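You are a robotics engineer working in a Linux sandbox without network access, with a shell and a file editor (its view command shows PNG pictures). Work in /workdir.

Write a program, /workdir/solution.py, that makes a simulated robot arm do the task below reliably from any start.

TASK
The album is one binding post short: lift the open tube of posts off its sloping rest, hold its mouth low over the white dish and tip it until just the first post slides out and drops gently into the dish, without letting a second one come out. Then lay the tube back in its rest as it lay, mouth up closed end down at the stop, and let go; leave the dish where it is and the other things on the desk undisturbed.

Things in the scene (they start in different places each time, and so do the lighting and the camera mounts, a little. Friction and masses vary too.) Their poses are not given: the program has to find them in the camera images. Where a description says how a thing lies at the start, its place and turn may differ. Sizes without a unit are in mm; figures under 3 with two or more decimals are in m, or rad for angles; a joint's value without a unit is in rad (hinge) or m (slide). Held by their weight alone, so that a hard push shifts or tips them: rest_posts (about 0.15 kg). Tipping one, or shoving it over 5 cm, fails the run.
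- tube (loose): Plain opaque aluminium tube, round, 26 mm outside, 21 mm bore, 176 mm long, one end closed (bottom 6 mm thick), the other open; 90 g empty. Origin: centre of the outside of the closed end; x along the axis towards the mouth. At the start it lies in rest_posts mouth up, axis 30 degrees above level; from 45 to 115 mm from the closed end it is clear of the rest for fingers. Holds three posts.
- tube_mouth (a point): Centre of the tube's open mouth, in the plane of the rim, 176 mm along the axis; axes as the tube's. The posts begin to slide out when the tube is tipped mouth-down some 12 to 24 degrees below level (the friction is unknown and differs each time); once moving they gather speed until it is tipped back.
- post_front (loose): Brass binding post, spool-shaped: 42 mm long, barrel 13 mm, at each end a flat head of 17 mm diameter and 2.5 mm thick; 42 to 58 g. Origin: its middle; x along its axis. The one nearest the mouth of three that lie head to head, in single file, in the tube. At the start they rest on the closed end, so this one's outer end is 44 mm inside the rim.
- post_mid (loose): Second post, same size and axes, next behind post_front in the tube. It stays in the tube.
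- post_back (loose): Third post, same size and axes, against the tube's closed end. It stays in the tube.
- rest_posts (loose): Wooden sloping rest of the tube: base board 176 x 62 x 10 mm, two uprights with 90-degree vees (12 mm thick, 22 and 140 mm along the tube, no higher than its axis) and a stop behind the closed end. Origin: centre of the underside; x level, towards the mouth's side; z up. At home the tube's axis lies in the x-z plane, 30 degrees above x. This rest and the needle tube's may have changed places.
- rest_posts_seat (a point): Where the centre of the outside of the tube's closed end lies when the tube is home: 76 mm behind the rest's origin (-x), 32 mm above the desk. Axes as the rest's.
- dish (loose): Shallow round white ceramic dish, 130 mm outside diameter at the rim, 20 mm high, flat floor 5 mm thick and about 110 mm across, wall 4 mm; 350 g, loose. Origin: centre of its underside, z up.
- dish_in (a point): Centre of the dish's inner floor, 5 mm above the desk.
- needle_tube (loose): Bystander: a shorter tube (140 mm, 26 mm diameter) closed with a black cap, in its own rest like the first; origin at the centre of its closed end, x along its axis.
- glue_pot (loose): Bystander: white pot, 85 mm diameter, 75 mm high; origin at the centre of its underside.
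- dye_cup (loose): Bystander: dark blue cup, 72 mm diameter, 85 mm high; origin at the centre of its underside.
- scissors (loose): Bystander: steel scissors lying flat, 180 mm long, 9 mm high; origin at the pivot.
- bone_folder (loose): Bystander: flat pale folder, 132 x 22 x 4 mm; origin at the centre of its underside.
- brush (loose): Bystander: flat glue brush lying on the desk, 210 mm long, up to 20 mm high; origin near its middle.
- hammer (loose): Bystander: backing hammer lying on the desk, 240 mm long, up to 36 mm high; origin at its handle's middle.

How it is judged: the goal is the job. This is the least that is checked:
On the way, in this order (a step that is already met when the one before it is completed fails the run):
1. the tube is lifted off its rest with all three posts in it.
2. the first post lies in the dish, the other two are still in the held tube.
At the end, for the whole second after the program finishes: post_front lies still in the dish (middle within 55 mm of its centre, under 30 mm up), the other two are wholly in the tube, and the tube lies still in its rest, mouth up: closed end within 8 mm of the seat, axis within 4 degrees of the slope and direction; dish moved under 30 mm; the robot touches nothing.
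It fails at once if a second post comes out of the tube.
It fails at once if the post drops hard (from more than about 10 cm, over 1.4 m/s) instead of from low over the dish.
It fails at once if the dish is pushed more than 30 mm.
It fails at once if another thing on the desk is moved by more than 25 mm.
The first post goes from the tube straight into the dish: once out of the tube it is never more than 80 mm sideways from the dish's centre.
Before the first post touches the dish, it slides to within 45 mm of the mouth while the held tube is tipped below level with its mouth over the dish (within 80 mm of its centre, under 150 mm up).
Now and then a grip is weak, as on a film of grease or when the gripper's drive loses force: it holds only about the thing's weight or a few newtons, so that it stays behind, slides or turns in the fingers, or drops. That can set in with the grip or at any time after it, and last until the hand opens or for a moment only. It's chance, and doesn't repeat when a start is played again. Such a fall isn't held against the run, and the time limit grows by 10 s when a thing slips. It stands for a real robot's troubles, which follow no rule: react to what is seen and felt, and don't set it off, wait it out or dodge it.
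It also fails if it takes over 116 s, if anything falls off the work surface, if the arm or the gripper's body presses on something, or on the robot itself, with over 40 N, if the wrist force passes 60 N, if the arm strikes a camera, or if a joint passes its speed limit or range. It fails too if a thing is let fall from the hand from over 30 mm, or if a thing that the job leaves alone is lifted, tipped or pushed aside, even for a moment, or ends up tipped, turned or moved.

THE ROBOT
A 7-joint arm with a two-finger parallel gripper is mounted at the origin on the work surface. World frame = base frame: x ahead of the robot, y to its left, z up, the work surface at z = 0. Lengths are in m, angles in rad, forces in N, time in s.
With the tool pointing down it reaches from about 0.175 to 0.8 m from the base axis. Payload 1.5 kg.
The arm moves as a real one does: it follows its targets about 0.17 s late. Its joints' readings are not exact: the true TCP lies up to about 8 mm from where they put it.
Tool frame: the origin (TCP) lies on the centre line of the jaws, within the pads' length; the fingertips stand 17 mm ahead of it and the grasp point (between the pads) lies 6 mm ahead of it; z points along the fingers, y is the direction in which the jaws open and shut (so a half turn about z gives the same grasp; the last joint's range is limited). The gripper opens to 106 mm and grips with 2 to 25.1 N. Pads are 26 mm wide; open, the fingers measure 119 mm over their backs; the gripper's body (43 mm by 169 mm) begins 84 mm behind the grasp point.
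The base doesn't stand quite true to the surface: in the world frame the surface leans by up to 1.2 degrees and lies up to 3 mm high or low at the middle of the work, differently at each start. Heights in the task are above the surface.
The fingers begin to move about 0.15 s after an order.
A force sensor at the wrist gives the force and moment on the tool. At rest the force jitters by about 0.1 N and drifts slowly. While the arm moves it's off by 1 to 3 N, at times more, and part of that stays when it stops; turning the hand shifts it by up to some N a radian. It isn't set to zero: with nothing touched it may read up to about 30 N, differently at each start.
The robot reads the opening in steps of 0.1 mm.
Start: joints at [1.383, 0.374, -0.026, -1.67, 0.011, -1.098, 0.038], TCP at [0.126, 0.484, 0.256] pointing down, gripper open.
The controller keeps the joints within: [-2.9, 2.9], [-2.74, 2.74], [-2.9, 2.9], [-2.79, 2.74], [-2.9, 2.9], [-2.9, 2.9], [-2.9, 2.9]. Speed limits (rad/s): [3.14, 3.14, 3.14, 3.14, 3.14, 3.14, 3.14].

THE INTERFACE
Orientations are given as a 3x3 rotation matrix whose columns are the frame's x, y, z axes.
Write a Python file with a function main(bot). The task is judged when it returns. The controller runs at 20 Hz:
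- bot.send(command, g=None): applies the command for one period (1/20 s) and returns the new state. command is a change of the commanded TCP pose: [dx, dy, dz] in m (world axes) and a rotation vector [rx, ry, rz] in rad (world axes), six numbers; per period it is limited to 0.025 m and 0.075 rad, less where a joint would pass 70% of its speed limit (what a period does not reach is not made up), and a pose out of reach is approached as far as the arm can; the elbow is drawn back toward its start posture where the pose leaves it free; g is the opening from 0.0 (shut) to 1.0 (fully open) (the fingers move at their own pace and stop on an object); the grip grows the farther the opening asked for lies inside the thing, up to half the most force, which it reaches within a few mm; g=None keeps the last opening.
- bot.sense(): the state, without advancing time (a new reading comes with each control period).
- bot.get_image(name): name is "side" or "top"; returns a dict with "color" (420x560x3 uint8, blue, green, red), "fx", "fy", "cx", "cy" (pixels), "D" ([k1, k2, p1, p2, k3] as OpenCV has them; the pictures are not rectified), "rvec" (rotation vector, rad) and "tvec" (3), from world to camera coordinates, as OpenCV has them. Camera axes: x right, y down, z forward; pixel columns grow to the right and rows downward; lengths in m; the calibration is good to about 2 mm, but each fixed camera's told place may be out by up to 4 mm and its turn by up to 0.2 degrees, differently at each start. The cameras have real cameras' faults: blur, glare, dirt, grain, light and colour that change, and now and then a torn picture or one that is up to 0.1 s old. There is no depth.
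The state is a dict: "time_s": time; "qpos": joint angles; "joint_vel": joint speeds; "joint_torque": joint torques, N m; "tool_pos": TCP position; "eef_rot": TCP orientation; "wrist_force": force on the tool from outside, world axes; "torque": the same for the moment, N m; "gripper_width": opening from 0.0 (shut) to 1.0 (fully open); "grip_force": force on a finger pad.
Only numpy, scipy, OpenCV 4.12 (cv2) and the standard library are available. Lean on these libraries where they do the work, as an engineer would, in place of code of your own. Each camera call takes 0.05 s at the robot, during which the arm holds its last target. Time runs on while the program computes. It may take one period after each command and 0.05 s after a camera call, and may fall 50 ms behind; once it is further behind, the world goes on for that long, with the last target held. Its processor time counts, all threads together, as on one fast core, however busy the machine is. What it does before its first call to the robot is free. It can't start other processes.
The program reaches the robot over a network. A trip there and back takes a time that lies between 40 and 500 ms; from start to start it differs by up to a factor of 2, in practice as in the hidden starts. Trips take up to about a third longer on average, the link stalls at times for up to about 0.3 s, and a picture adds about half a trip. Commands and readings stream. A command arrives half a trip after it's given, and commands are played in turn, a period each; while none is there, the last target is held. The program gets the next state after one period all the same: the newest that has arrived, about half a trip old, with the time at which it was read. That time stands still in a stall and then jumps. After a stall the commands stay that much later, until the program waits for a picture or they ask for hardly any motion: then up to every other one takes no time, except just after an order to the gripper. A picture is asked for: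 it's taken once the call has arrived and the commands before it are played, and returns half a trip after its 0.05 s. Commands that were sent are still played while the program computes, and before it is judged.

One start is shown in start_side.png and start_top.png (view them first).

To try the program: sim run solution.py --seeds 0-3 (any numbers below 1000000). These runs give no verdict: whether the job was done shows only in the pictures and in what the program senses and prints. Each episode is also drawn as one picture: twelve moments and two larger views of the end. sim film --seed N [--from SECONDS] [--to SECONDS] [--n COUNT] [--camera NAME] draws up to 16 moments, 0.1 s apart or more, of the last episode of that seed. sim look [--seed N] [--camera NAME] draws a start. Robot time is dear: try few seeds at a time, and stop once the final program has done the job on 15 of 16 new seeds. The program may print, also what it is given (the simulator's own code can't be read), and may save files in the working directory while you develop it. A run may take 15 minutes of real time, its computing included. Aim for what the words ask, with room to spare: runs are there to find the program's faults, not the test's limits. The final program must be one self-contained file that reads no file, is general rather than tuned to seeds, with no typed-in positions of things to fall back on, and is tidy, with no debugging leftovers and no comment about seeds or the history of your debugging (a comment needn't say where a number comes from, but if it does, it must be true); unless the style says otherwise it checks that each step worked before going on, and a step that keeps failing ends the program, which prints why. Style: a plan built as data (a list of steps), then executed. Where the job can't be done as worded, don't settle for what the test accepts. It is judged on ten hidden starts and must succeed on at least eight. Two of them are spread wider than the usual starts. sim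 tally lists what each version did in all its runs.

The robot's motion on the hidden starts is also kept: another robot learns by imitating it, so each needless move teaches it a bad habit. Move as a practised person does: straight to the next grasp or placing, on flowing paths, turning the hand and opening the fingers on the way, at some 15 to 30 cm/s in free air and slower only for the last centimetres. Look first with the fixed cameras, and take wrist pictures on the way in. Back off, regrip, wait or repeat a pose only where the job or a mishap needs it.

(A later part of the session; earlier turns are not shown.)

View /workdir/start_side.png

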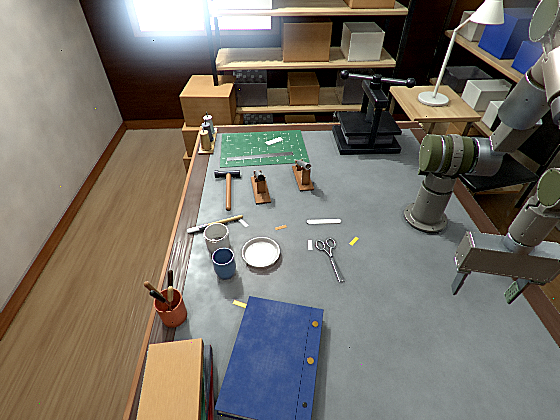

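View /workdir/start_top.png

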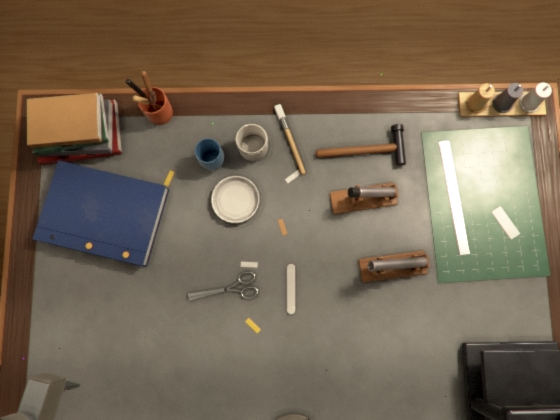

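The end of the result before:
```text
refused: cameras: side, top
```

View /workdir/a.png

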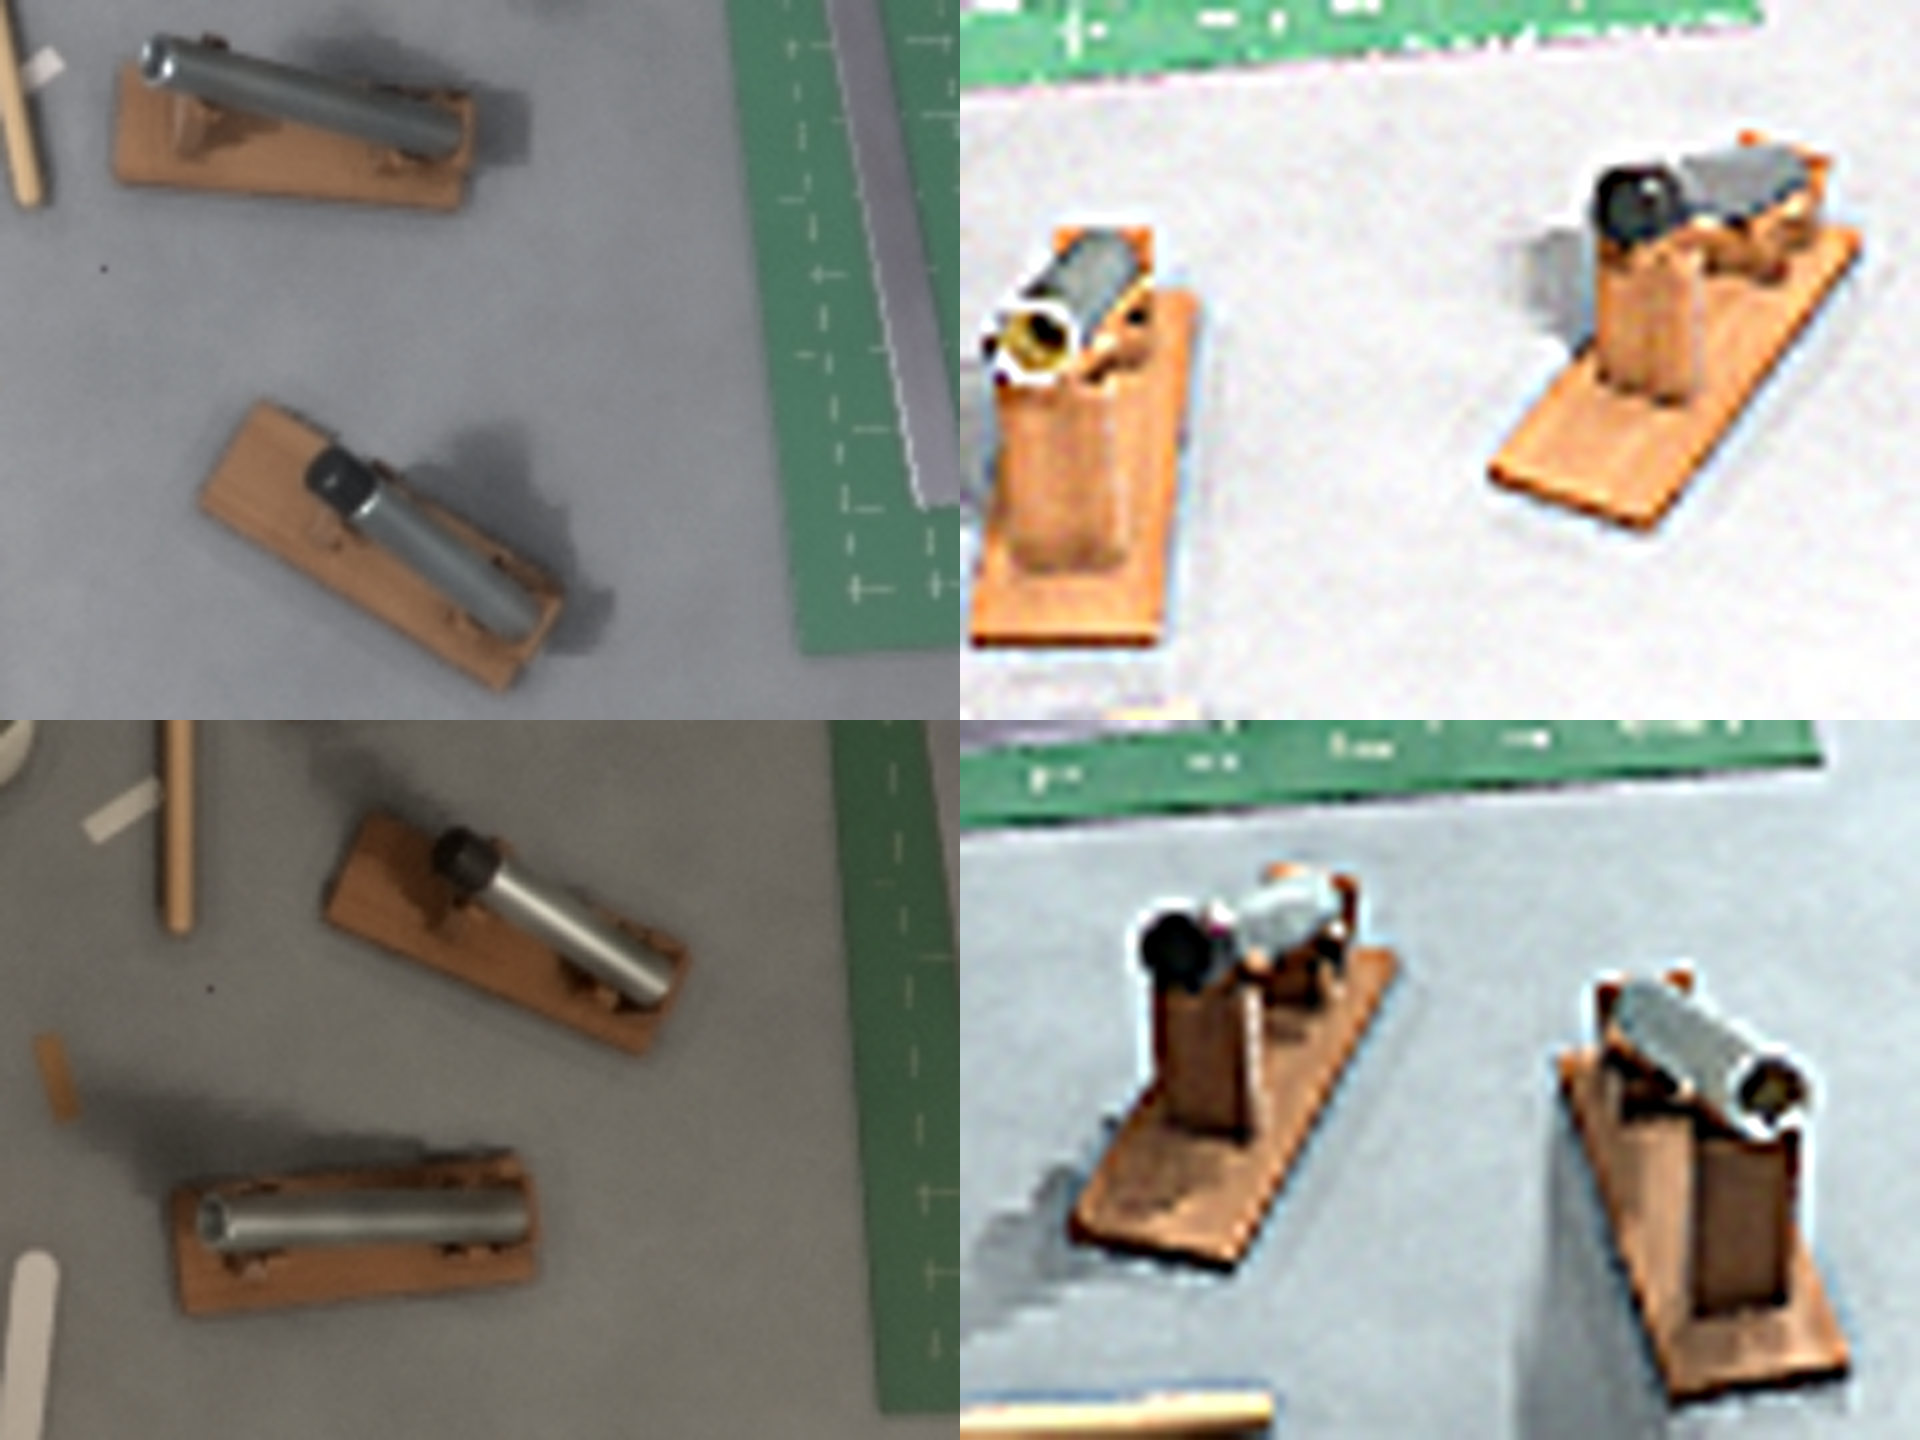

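```bash
cd /workdir; cat > per.py <<'E'
import numpy as np, cv2
from scipy.optimize import least_squares, minimize
from scipy.spatial.transform import Rotation as Rot
from scipy.ndimage import map_coordinates
cv2.setNumThreads(1)

TUBE_LEN, TUBE_R = 0.176, 0.013
SLOPE = np.radians(30)
SEAT = np.array([-0.076, 0.0, 0.032])
REST_AXIS = np.array([np.cos(SLOPE), 0.0, np.sin(SLOPE)])
DISH_R, DISH_H, DISH_FLOOR = 0.065, 0.020, 0.005
UP = np.array([0.0, 0.0, 1.0])

def rot_z(a):
    return Rot.from_rotvec([0, 0, a]).as_matrix()

class View:
    """One picture with its camera model."""
    def __init__(self, shot):
        self.img = shot["color"].astype(np.float32)
        self.K = np.array([[shot["fx"], 0, shot["cx"]], [0, shot["fy"], shot["cy"]], [0, 0, 1.0]])
        self.D = np.asarray(shot["D"], float)
        self.R = cv2.Rodrigues(np.asarray(shot["rvec"], float))[0]
        self.t = np.asarray(shot["tvec"], float).ravel()
        self.eye = -self.R.T @ self.t

    def project(self, pts):
        c = np.asarray(pts, float) @ self.R.T + self.t
        x, y = c[..., 0] / c[..., 2], c[..., 1] / c[..., 2]
        k1, k2, p1, p2, k3 = self.D
        r2 = x * x + y * y
        k = 1 + r2 * (k1 + r2 * (k2 + r2 * k3))
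        u = x * k + 2 * p1 * x * y + p2 * (r2 + 2 * x * x)
        v = y * k + 2 * p2 * x * y + p1 * (r2 + 2 * y * y)
        return np.stack([self.K[0, 0] * u + self.K[0, 2], self.K[1, 1] * v + self.K[1, 2]], -1)

    def sample(self, image, pts):
        uv = self.project(pts).astype(np.float32)
        return cv2.remap(image, uv[..., 0], uv[..., 1], cv2.INTER_LINEAR, borderMode=cv2.BORDER_REPLICATE)

CELL = 0.004
GX, GY = np.meshgrid(np.arange(0.15, 0.90, CELL), np.arange(-0.55, 0.50, CELL), indexing="ij")

def plane(z):
    return np.stack([GX, GY, np.full_like(GX, z)], -1)

def woodness(view):
    b, g, r = cv2.split(cv2.GaussianBlur(view.img, (0, 0), 0.6))
    w = (r - 0.5 * (g + b)) / (r + g + b + 20)
    w -= np.median(view.sample(w, plane(0)[::3, ::3]))
    return np.clip((w - 0.02) / 0.13, 0, 1)

def box(x0, x1, half_y, z0, z1):
    return np.array([[x, y, z] for x in (x0, x1) for y in (-half_y, half_y) for z in (z0, z1)])

def ring(centre, axis, radius, n=16):
    u = np.cross(axis, [0.6, 0.8, 0.01]); u /= np.linalg.norm(u)
    a = np.linspace(0, 2 * np.pi, n, endpoint=False)[:, None]
    return centre + radius * (np.cos(a) * u + np.sin(a) * np.cross(axis, u))

def rest_model(length, upright):
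    wood = [box(-0.088, 0.088, 0.031, 0, 0.010), box(-0.089, -0.080, 0.016, 0, 0.044)]
    for s in (0.022, upright):
        x, _, z = SEAT + s * REST_AXIS
        wood.append(box(x - 0.002, x + 0.012, 0.019, 0, z - 0.004))
    tube = np.vstack([ring(SEAT + s * REST_AXIS, REST_AXIS, TUBE_R) for s in (0.0, length)])
    return [(p, 1.0) for p in wood] + [(tube, 0.0)]
POSTS_REST, NEEDLE_REST = rest_model(TUBE_LEN, 0.140), rest_model(0.145, 0.105)

def render(view, solids, roi, fine=4):
    u0, v0, u1, v1 = roi
    canvas = np.zeros(((v1 - v0) * fine, (u1 - u0) * fine), np.uint8)
    for pts, shade in solids:
        uv = ((view.project(pts) - (u0, v0) + 0.5) * fine - 0.5) * 16
        cv2.fillConvexPoly(canvas, cv2.convexHull(np.round(uv).astype(np.int32)), int(255 * shade), cv2.LINE_8, 4)
    small = cv2.resize(canvas, (u1 - u0, v1 - v0), interpolation=cv2.INTER_AREA)
    return cv2.GaussianBlur(small.astype(np.float32) / 255, (0, 0), 0.9)

def window(view, pts, margin):
    uv = view.project(pts)
    size = view.img.shape[1::-1]
    lo = np.clip(uv.min(0) - margin, 0, np.subtract(size, 2)).astype(int)
    hi = np.clip(uv.max(0) + margin, lo + 2, size).astype(int)
    return (*lo, *hi)

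def placed(model, x, y, z, yaw):
    R = rot_z(yaw)
    return [(p @ R.T + (x, y, z), shade) for p, shade in model]

def descend(residual, start, steps, rounds=8):
    steps=np.asarray(steps,float); start=np.asarray(start,float)
    def jac(q):
        return np.stack([(residual(start+(q+e)*steps) - residual(start+(q-e)*steps))/2 for e in np.eye(len(q))], 1)
    fit = least_squares(lambda q: residual(start+q*steps), np.zeros(len(start)), jac, max_nfev=rounds, xtol=1e-2, ftol=1e-3, x_scale=3.0)
    return start + fit.x*steps, fit.fun

def fit_rest(view, wood, model, start, z=0.0, rounds=8):
    roi = window(view, np.vstack([p for p, _ in placed(POSTS_REST, start[0], start[1], z, start[2])]), 6)
    seen = wood[roi[1]:roi[3], roi[0]:roi[2]]
    pose, res = descend(lambda q: (render(view, placed(model, q[0], q[1], z, q[2]), roi) - seen).ravel(), start, (0.001, 0.001, 0.015), rounds)
    return pose, 1-np.sum(res ** 2) / max(np.sum(seen ** 2),1)

def rest_candidates(top, wood, count=3):
    flat = top.sample(wood, plane(0.010))
    k = np.arange(-28, 29) * CELL
    kx, ky = np.meshgrid(k, k, indexing="ij")
    yaws = np.radians(np.arange(0, 180, 7.5))
    scores = []
    for yaw in yaws:
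        u, v = np.abs(kx * np.cos(yaw) + ky * np.sin(yaw)), np.abs(ky * np.cos(yaw) - kx * np.sin(yaw))
        inner = (u < 0.088) & (v < 0.031)
        outer = (u < 0.104) & (v < 0.047) & ~inner
        scores.append(cv2.filter2D(flat, -1, (inner / inner.sum() - outer / outer.sum()).astype(np.float32)))
    best, turn = np.max(scores, 0), np.argmax(scores, 0)
    found = []
    for _ in range(count):
        i = np.unravel_index(best.argmax(), best.shape)
        found.append((GX[i], GY[i], yaws[turn[i]], best[i]))
        best[np.hypot(GX - GX[i], GY - GY[i]) < 0.06] = -1
    return found

def rim_score(view, gray, centres, radius=DISH_R):
    a = np.linspace(0, 2 * np.pi, 48, endpoint=False)
    d = np.stack([np.cos(a), np.sin(a), 0 * a], -1)
    c = np.asarray(centres)[:, None, :]
    return view.sample(gray, c + (radius - 0.002) * d) - view.sample(gray, c + (radius + 0.003) * d)

def find_dish(top):
    gray = np.log(cv2.GaussianBlur(top.img.mean(2), (0, 0), 0.7) + 10)
    cand = plane(DISH_H).reshape(-1,3)
    flat = top.sample(gray, plane(DISH_H))
    a = np.linspace(0, 2 * np.pi, 32, endpoint=False)
    score = np.zeros_like(flat)
    for d in np.stack([np.cos(a), np.sin(a)], -1):
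        sh = lambda r: cv2.warpAffine(flat, np.float32([[1,0,-r*d[1]/CELL],[0,1,-r*d[0]/CELL]]), flat.shape[::-1], borderMode=cv2.BORDER_REPLICATE)
        score += np.clip(sh(DISH_R-0.004)-sh(DISH_R+0.005), -0.1, 0.1)
    i = np.unravel_index(score.argmax(), score.shape)
    s=score[i]/3.2
    score[np.hypot(GX - GX[i], GY - GY[i]) < 0.03] = -1
    return np.array([GX[i], GY[i], DISH_H]), s, score.max()/3.2

def fit_dish(view, start, arc=None):
    gray = cv2.GaussianBlur(view.img.mean(2), (0, 0), 0.5)
    def cost(q):
        return -np.mean(np.tanh(rim_score(view, gray, [start + (q[0]*1e-3, q[1]*1e-3, 0)]) / 80))
    r = minimize(cost, [0, 0], method="Nelder-Mead", options=dict(initial_simplex=[[0,0],[3,0],[0,3]], xatol=0.1, fatol=1e-3))
    return start + (r.x[0]*1e-3, r.x[1]*1e-3, 0), -r.fun
E
cat > t1.py <<'E'
from per import *
import pickle,glob,time
np.set_printoptions(precision=4,suppress=True,linewidth=200)
T=[]
for f in sorted(glob.glob('data/g_*')):
    d=pickle.load(open(f,'rb')); top,side=View(d['ims'][0][1]),View(d['ims'][1][1])
    t0=time.time()
    w=woodness(top); ws=woodness(side)
    C=rest_candidates(top,w); t1=time.time()
    res=[]
    for c in C[:2]:
        for flip in (0,np.pi):
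            for nm,m in(('P',POSTS_REST),('N',NEEDLE_REST)):
                p,q=fit_rest(top,w,m,(c[0],c[1],c[2]+flip)); res.append((q,nm,p))
    print(np.array([c[3] for c in C]),np.array([r[0] for r in res]),round(t1-t0,2),round(time.time()-t1,2))
    P=max([r for r in(max(res[:4],key=lambda r:r[0]),max(res[4:],key=lambda r:r[0])) if r[1]=='P'],key=lambda r:r[0])[2]
    ps,q=fit_rest(side,ws,POSTS_REST,P)
    D,s,s2=find_dish(top); D,q1=fit_dish(top,D); Ds,q2=fit_dish(side,D)
    print('   ',P,ps-P,round(q,2),'dish',D,Ds-D,np.array([s,s2,q1,q2]))
    row=[]
    for v,ww,p in((top,w,P),(side,ws,ps)):
        sol=placed(POSTS_REST,p[0],p[1],0,p[2]); c=v.project([p[0],p[1],0.04]).astype(int); h=45 if v is top else 27
        roi=(c[0]-h,c[1]-h,c[0]+h,c[1]+h); r=render(v,sol,roi); s=ww[roi[1]:roi[3],roi[0]:roi[2]]
        row.append(cv2.resize((np.dstack([r,s,s])*255).astype(np.uint8),(240,240),interpolation=cv2.INTER_CUBIC))
    T.append(np.hstack(row))
cv2.imwrite('a.png',np.vstack([np.hstack(T[i:i+4]) for i in range(0,16,4)]))
E
python3 t1.py
```

View /workdir/a.png

```text
[0.5739 0.5188 0.4677] [0.8611 0.9627 0.7851 0.7946 0.2448 0.1423 0.6581 0.6398] 0.14 0.23
    [ 0.5723 -0.2369  4.8215] [ 0.0038 -0.0116  0.0096] 0.65 dish [0.6433 0.095  0.02  ] [ 0.0034 -0.004   0.    ] [1.     0.5563 0.7579 0.7164]
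[0.6234 0.5347 0.473 ] [0.8999 0.9387 0.7361 0.7556 0.9728 0.9075 0.7185 0.7439] 0.13 0.19
    [ 0.5025 -0.2564  1.3491] [-0.0051  0.0002  0.0132] 0.91 dish [0.5531 0.1262 0.02  ] [0.0079 0.0029 0.    ] [1.     0.6309 0.5085 0.1398]
[0.6743 0.6201 0.594 ] [0.4133 0.4026 0.2454 0.2479 0.8296 0.9116 0.7808 0.8042] 0.1 0.15
    [ 0.9078 -0.5401  1.41  ] [ 0.0109  0.0227 -0.2026] 0.4 dish [0.5425 0.183  0.02  ] [0.0008 0.0038 0.    ] [1.     0.5835 0.6654 0.8439]
[0.706  0.705  0.6357] [0.3946 0.3952 0.4696 0.4701 0.4153 0.4149 0.4468 0.4478] 0.11 0.17
Traceback (most recent call last):
  File "/workdir/t1.py", line 16, in <module>
    P=max([r for r in(max(res[:4],key=lambda r:r[0]),max(res[4:],key=lambda r:r[0])) if r[1]=='P'],key=lambda r:r[0])[2]
      ~~~^^^^^^^^^^^^^^^^^^^^^^^^^^^^^^^^^^^^^^^^^^^^^^^^^^^^^^^^^^^^^^^^^^^^^^^^^^^^^^^^^^^^^^^^^^^^^^^^^^^^^^^^^^^^
ValueError: max() iterable argument is empty
```

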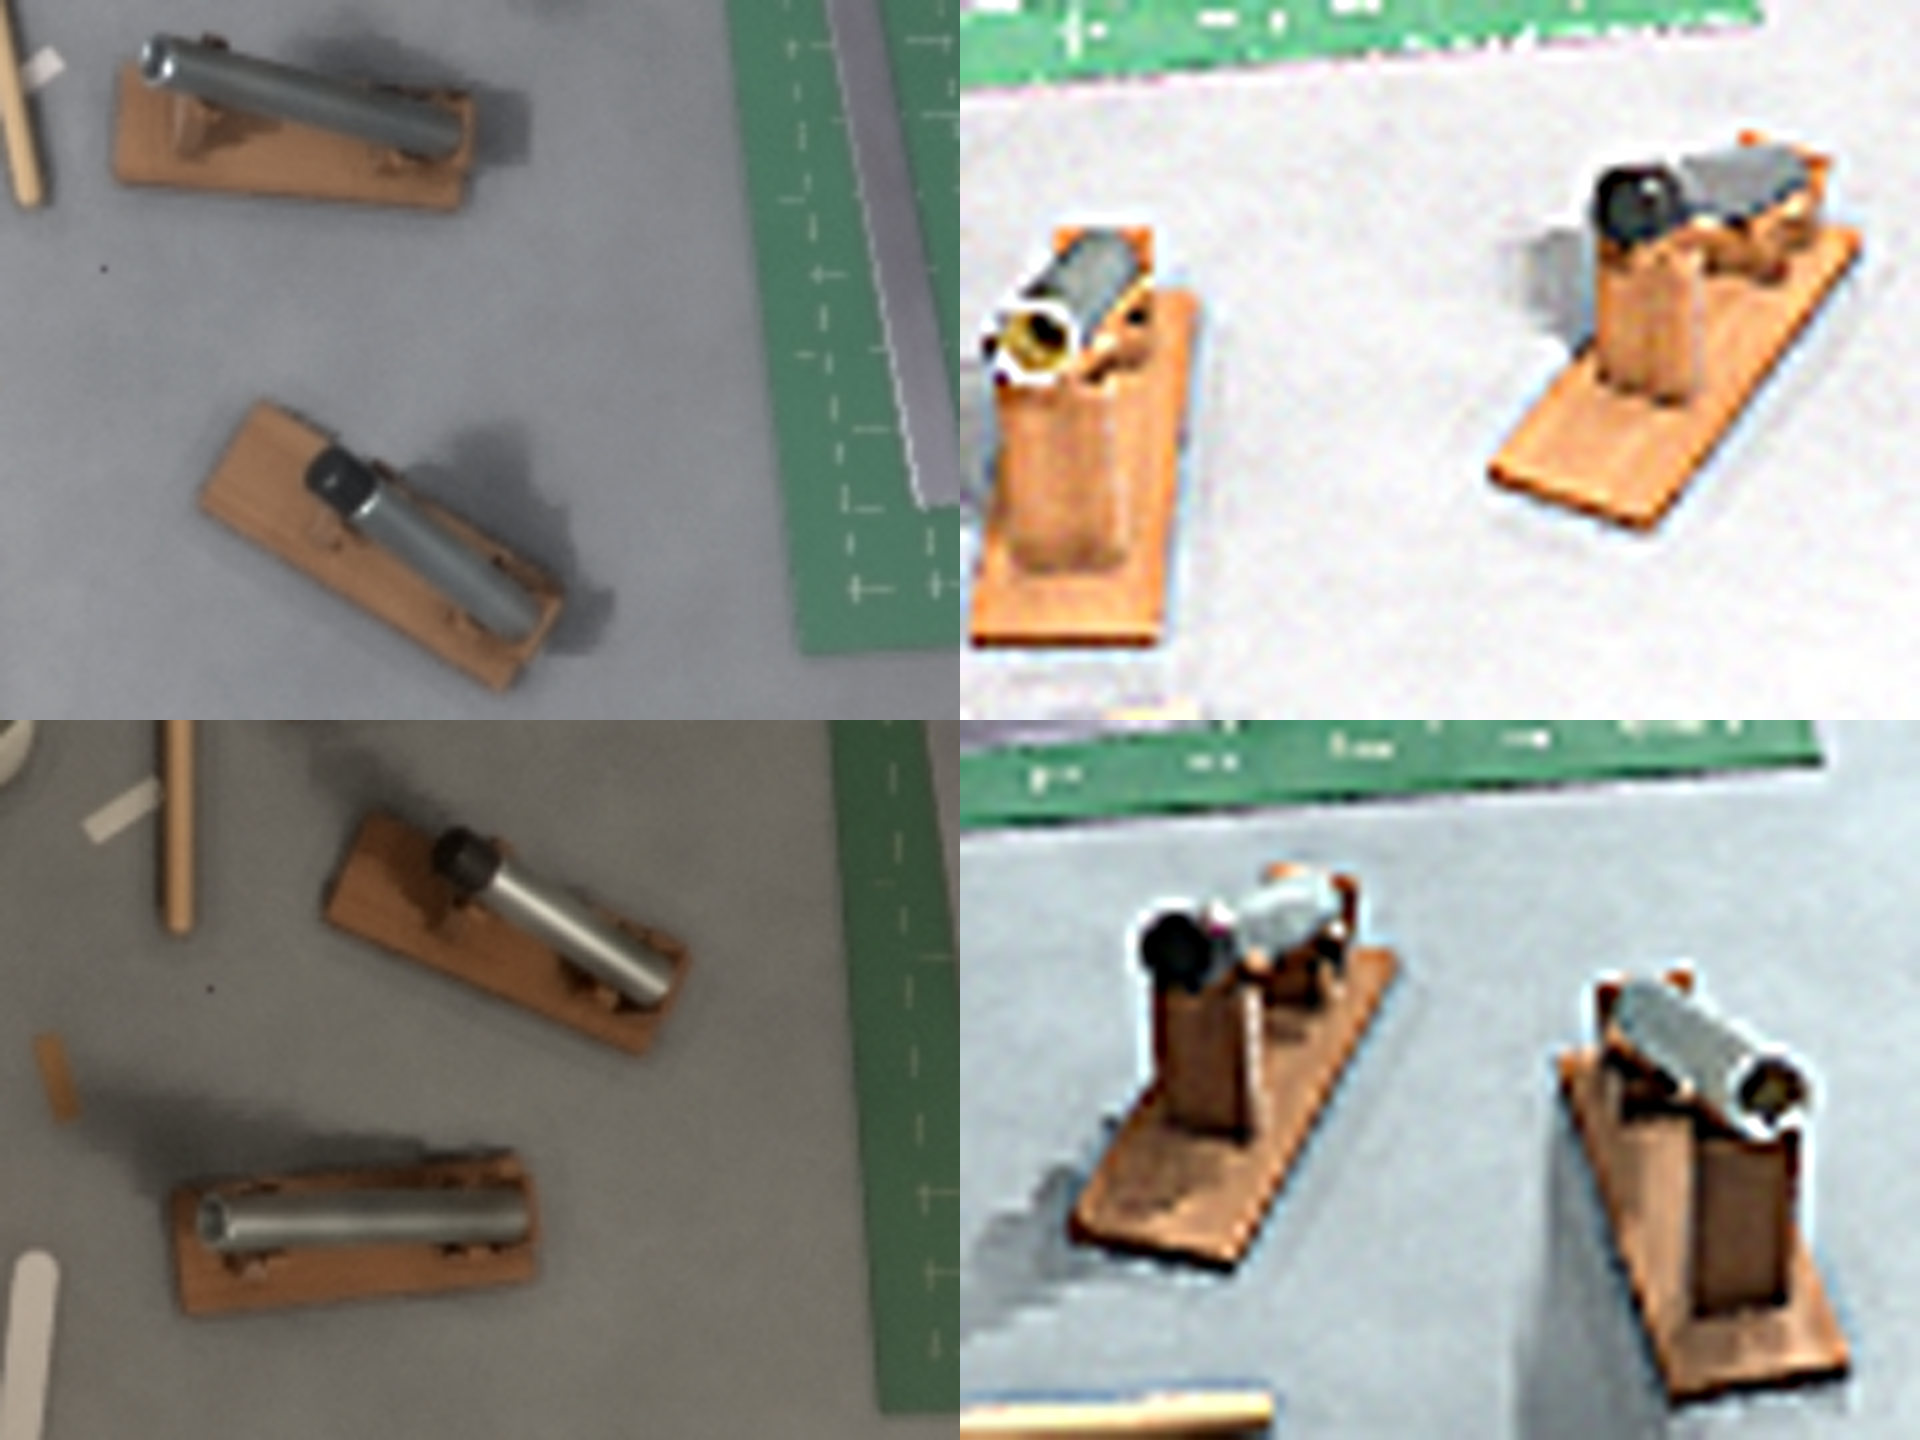

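```bash
cd /workdir; python3 - <<'E'
s=open('per.py').read()
s=s.replace('''        u, v = np.abs(kx * np.cos(yaw) + ky * np.sin(yaw)), np.abs(ky * np.cos(yaw) - kx * np.sin(yaw))
        inner = (u < 0.088) & (v < 0.031)
        outer = (u < 0.104) & (v < 0.047) & ~inner
        scores.append(cv2.filter2D(flat, -1, (inner / inner.sum() - outer / outer.sum()).astype(np.float32)))
    best, turn = np.max(scores, 0), np.argmax(scores, 0)
''','''        u, v = np.abs(kx * np.cos(yaw) + ky * np.sin(yaw)), ky * np.cos(yaw) - kx * np.sin(yaw)
        inner = (u < 0.088) & (np.abs(v) < 0.031)
        outer = (u < 0.104) & (np.abs(v) < 0.047) & ~inner
        board, left, right = (cv2.filter2D(flat, -1, np.float32(m / m.sum())) for m in (inner, outer & (v > 0), outer & (v < 0)))
        scores.append(board - np.maximum(left, right))
    best, turn = np.max(scores, 0), np.argmax(scores, 0)
    best[np.hypot(GX, GY) > 0.82] = -1
''')
open('per.py','w').write(s)
E
python3 t1.py
```

View /workdir/a.png

```text
[0.5651 0.5009 0.3597] [0.8611 0.9627 0.7851 0.7946 0.9633 0.8905 0.7236 0.7323] 0.27 0.14
    [ 0.576  -0.2345  1.7612] [ 0.0021 -0.0088 -0.0137] 0.91 dish [0.6433 0.095  0.02  ] [ 0.0034 -0.004   0.    ] [1.     0.5563 0.7579 0.7164]
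[0.6083 0.5151 0.4245] [0.9004 0.9387 0.7366 0.7558 0.9728 0.9075 0.7185 0.7439] 0.28 0.23
    [ 0.5025 -0.2564  1.3491] [-0.0051  0.0002  0.0132] 0.91 dish [0.5531 0.1262 0.02  ] [0.0079 0.0029 0.    ] [1.     0.6309 0.5085 0.1398]
[0.599  0.5636 0.4243] [0.8296 0.9116 0.7808 0.8042 0.9527 0.9075 0.6817 0.7045] 0.27 0.17
    [ 0.5482 -0.2032  1.3528] [0.0023 0.0064 0.0208] 0.91 dish [0.5425 0.183  0.02  ] [0.0008 0.0038 0.    ] [1.     0.5835 0.6654 0.8439]
[0.5858 0.4676 0.4033] [0.9083 0.9529 0.7217 0.7436 0.9664 0.8893 0.8015 0.8066] 0.28 0.16
    [ 0.4615 -0.0749  1.3816] [ 0.0032 -0.0026 -0.0018] 0.89 dish [0.5036 0.0987 0.02  ] [0.0031 0.0014 0.    ] [1.     0.6873 0.5594 0.7757]
[0.5678 0.5026 0.4046] [0.9645 0.9173 0.7108 0.7089 0.8571 0.9475 0.6908 0.6803] 0.26 0.19
    [ 0.6668 -0.1446  1.4623] [0.002  0.0006 0.0228] 0.9 dish [0.564  0.1474 0.02  ] [ 0.0003 -0.0001  0.    ] [1.     0.5725 0.7404 0.348 ]
[0.5753 0.5646 0.3974] [0.8405 0.9428 0.7617 0.7681 0.971  0.92   0.7269 0.7442] 0.27 0.16
    [ 0.6536 -0.1508  1.606 ] [-0.001  -0.0005  0.0063] 0.93 dish [0.5584 0.0854 0.02  ] [-0.0005  0.0035  0.    ] [0.8548 0.7562 0.5161 0.7347]
[0.6064 0.5731 0.387 ] [0.8349 0.9212 0.7912 0.8099 0.9726 0.9251 0.686  0.6993] 0.28 0.16
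    [ 0.6663 -0.094   1.6324] [ 0.0002 -0.0011  0.0002] 0.91 dish [0.4551 0.094  0.02  ] [0.0001 0.     0.    ] [1.     0.5585 0.5789 0.7257]
[0.5826 0.5489 0.346 ] [0.8422 0.9444 0.7776 0.791  0.8969 0.8213 0.7003 0.703 ] 0.29 0.18
    [ 0.6088 -0.0857  1.6838] [-0.0034  0.0074 -0.0006] 0.84 dish [0.4787 0.0819 0.02  ] [-0.0024  0.0069  0.    ] [1.     0.5246 0.7368 0.8016]
[0.5516 0.5238 0.3447] [0.8431 0.9369 0.778  0.7834 0.958  0.8975 0.7064 0.7129] 0.29 0.15
    [ 0.5672 -0.1679  1.4462] [ 0.0025 -0.0018  0.0146] 0.89 dish [0.6749 0.1304 0.02  ] [ 0.0008 -0.0021  0.    ] [1.     0.6472 0.6456 0.7486]
[0.6119 0.4836 0.4184] [0.9183 0.9571 0.7019 0.7143 0.9774 0.8905 0.8558 0.8548] 0.26 0.14
    [ 0.4852 -0.1289  1.6936] [-0.0031 -0.0074 -0.0192] 0.92 dish [0.4703 0.1332 0.02  ] [-0.0028 -0.0039  0.    ] [1.     0.5703 0.598  0.679 ]
[0.5862 0.5305 0.4288] [0.8713 0.9229 0.7141 0.7432 0.9629 0.8933 0.7241 0.7314] 0.25 0.16
    [ 0.5487 -0.2288  1.4067] [-0.0008  0.0058  0.0083] 0.83 dish [0.5975 0.0909 0.02  ] [-0.0017  0.0055  0.    ] [1.     0.5801 0.7009 0.7982]
[0.4333 0.2923 0.2147] [ 0.7331  0.7581  0.4846  0.46   -0.0811 -0.2305  0.0407 -0.0814] 0.28 0.21
    [ 0.6369 -0.1279  4.4976] [ 0.0006 -0.0411  0.1065] 0.56 dish [0.5609 0.163  0.02  ] [0.0086 0.0026 0.    ] [1.     0.4783 0.6212 0.5482]
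[0.5891 0.4861 0.3733] [0.8566 0.95   0.7888 0.7772 0.946  0.8677 0.6051 0.6091] 0.27 0.17
    [ 0.5833 -0.0848  1.4319] [ 0.0009 -0.0068  0.0169] 0.83 dish [0.4263 0.2082 0.02  ] [ 0.0008 -0.0003  0.    ] [1.     0.7202 0.6513 0.7655]
[0.5598 0.536  0.3743] [0.8546 0.9602 0.7816 0.7722 0.9789 0.9284 0.7117 0.7227] 0.28 0.19
    [ 0.6504 -0.2123  1.4568] [-0.0055 -0.002   0.0216] 0.91 dish [0.4287 0.1308 0.02  ] [ 0.0043 -0.0068  0.    ] [1.     0.5686 0.5316 0.1433]
[0.4672 0.3434 0.2757] [0.8189 0.9383 0.7717 0.736  0.2979 0.1024 0.36   0.2266] 0.25 0.11
    [ 0.4371 -0.1017  4.8709] [ 0.0003 -0.026   0.1306] 0.44 dish [0.3873 0.1804 0.02  ] [ 0.0052 -0.0004  0.    ] [1.     0.5899 0.5749 0.691 ]
[0.5376 0.4498 0.3944] [0.6952 0.7618 0.6366 0.6326 0.9421 0.8595 0.7664 0.7524] 0.18 0.15
    [ 0.4296 -0.2465  1.3692] [-0.0018  0.0028  0.0074] 0.89 dish [0.4945 0.1694 0.02  ] [-0.0013  0.0011  0.    ] [0.9493 0.5827 0.6165 0.7748]
```

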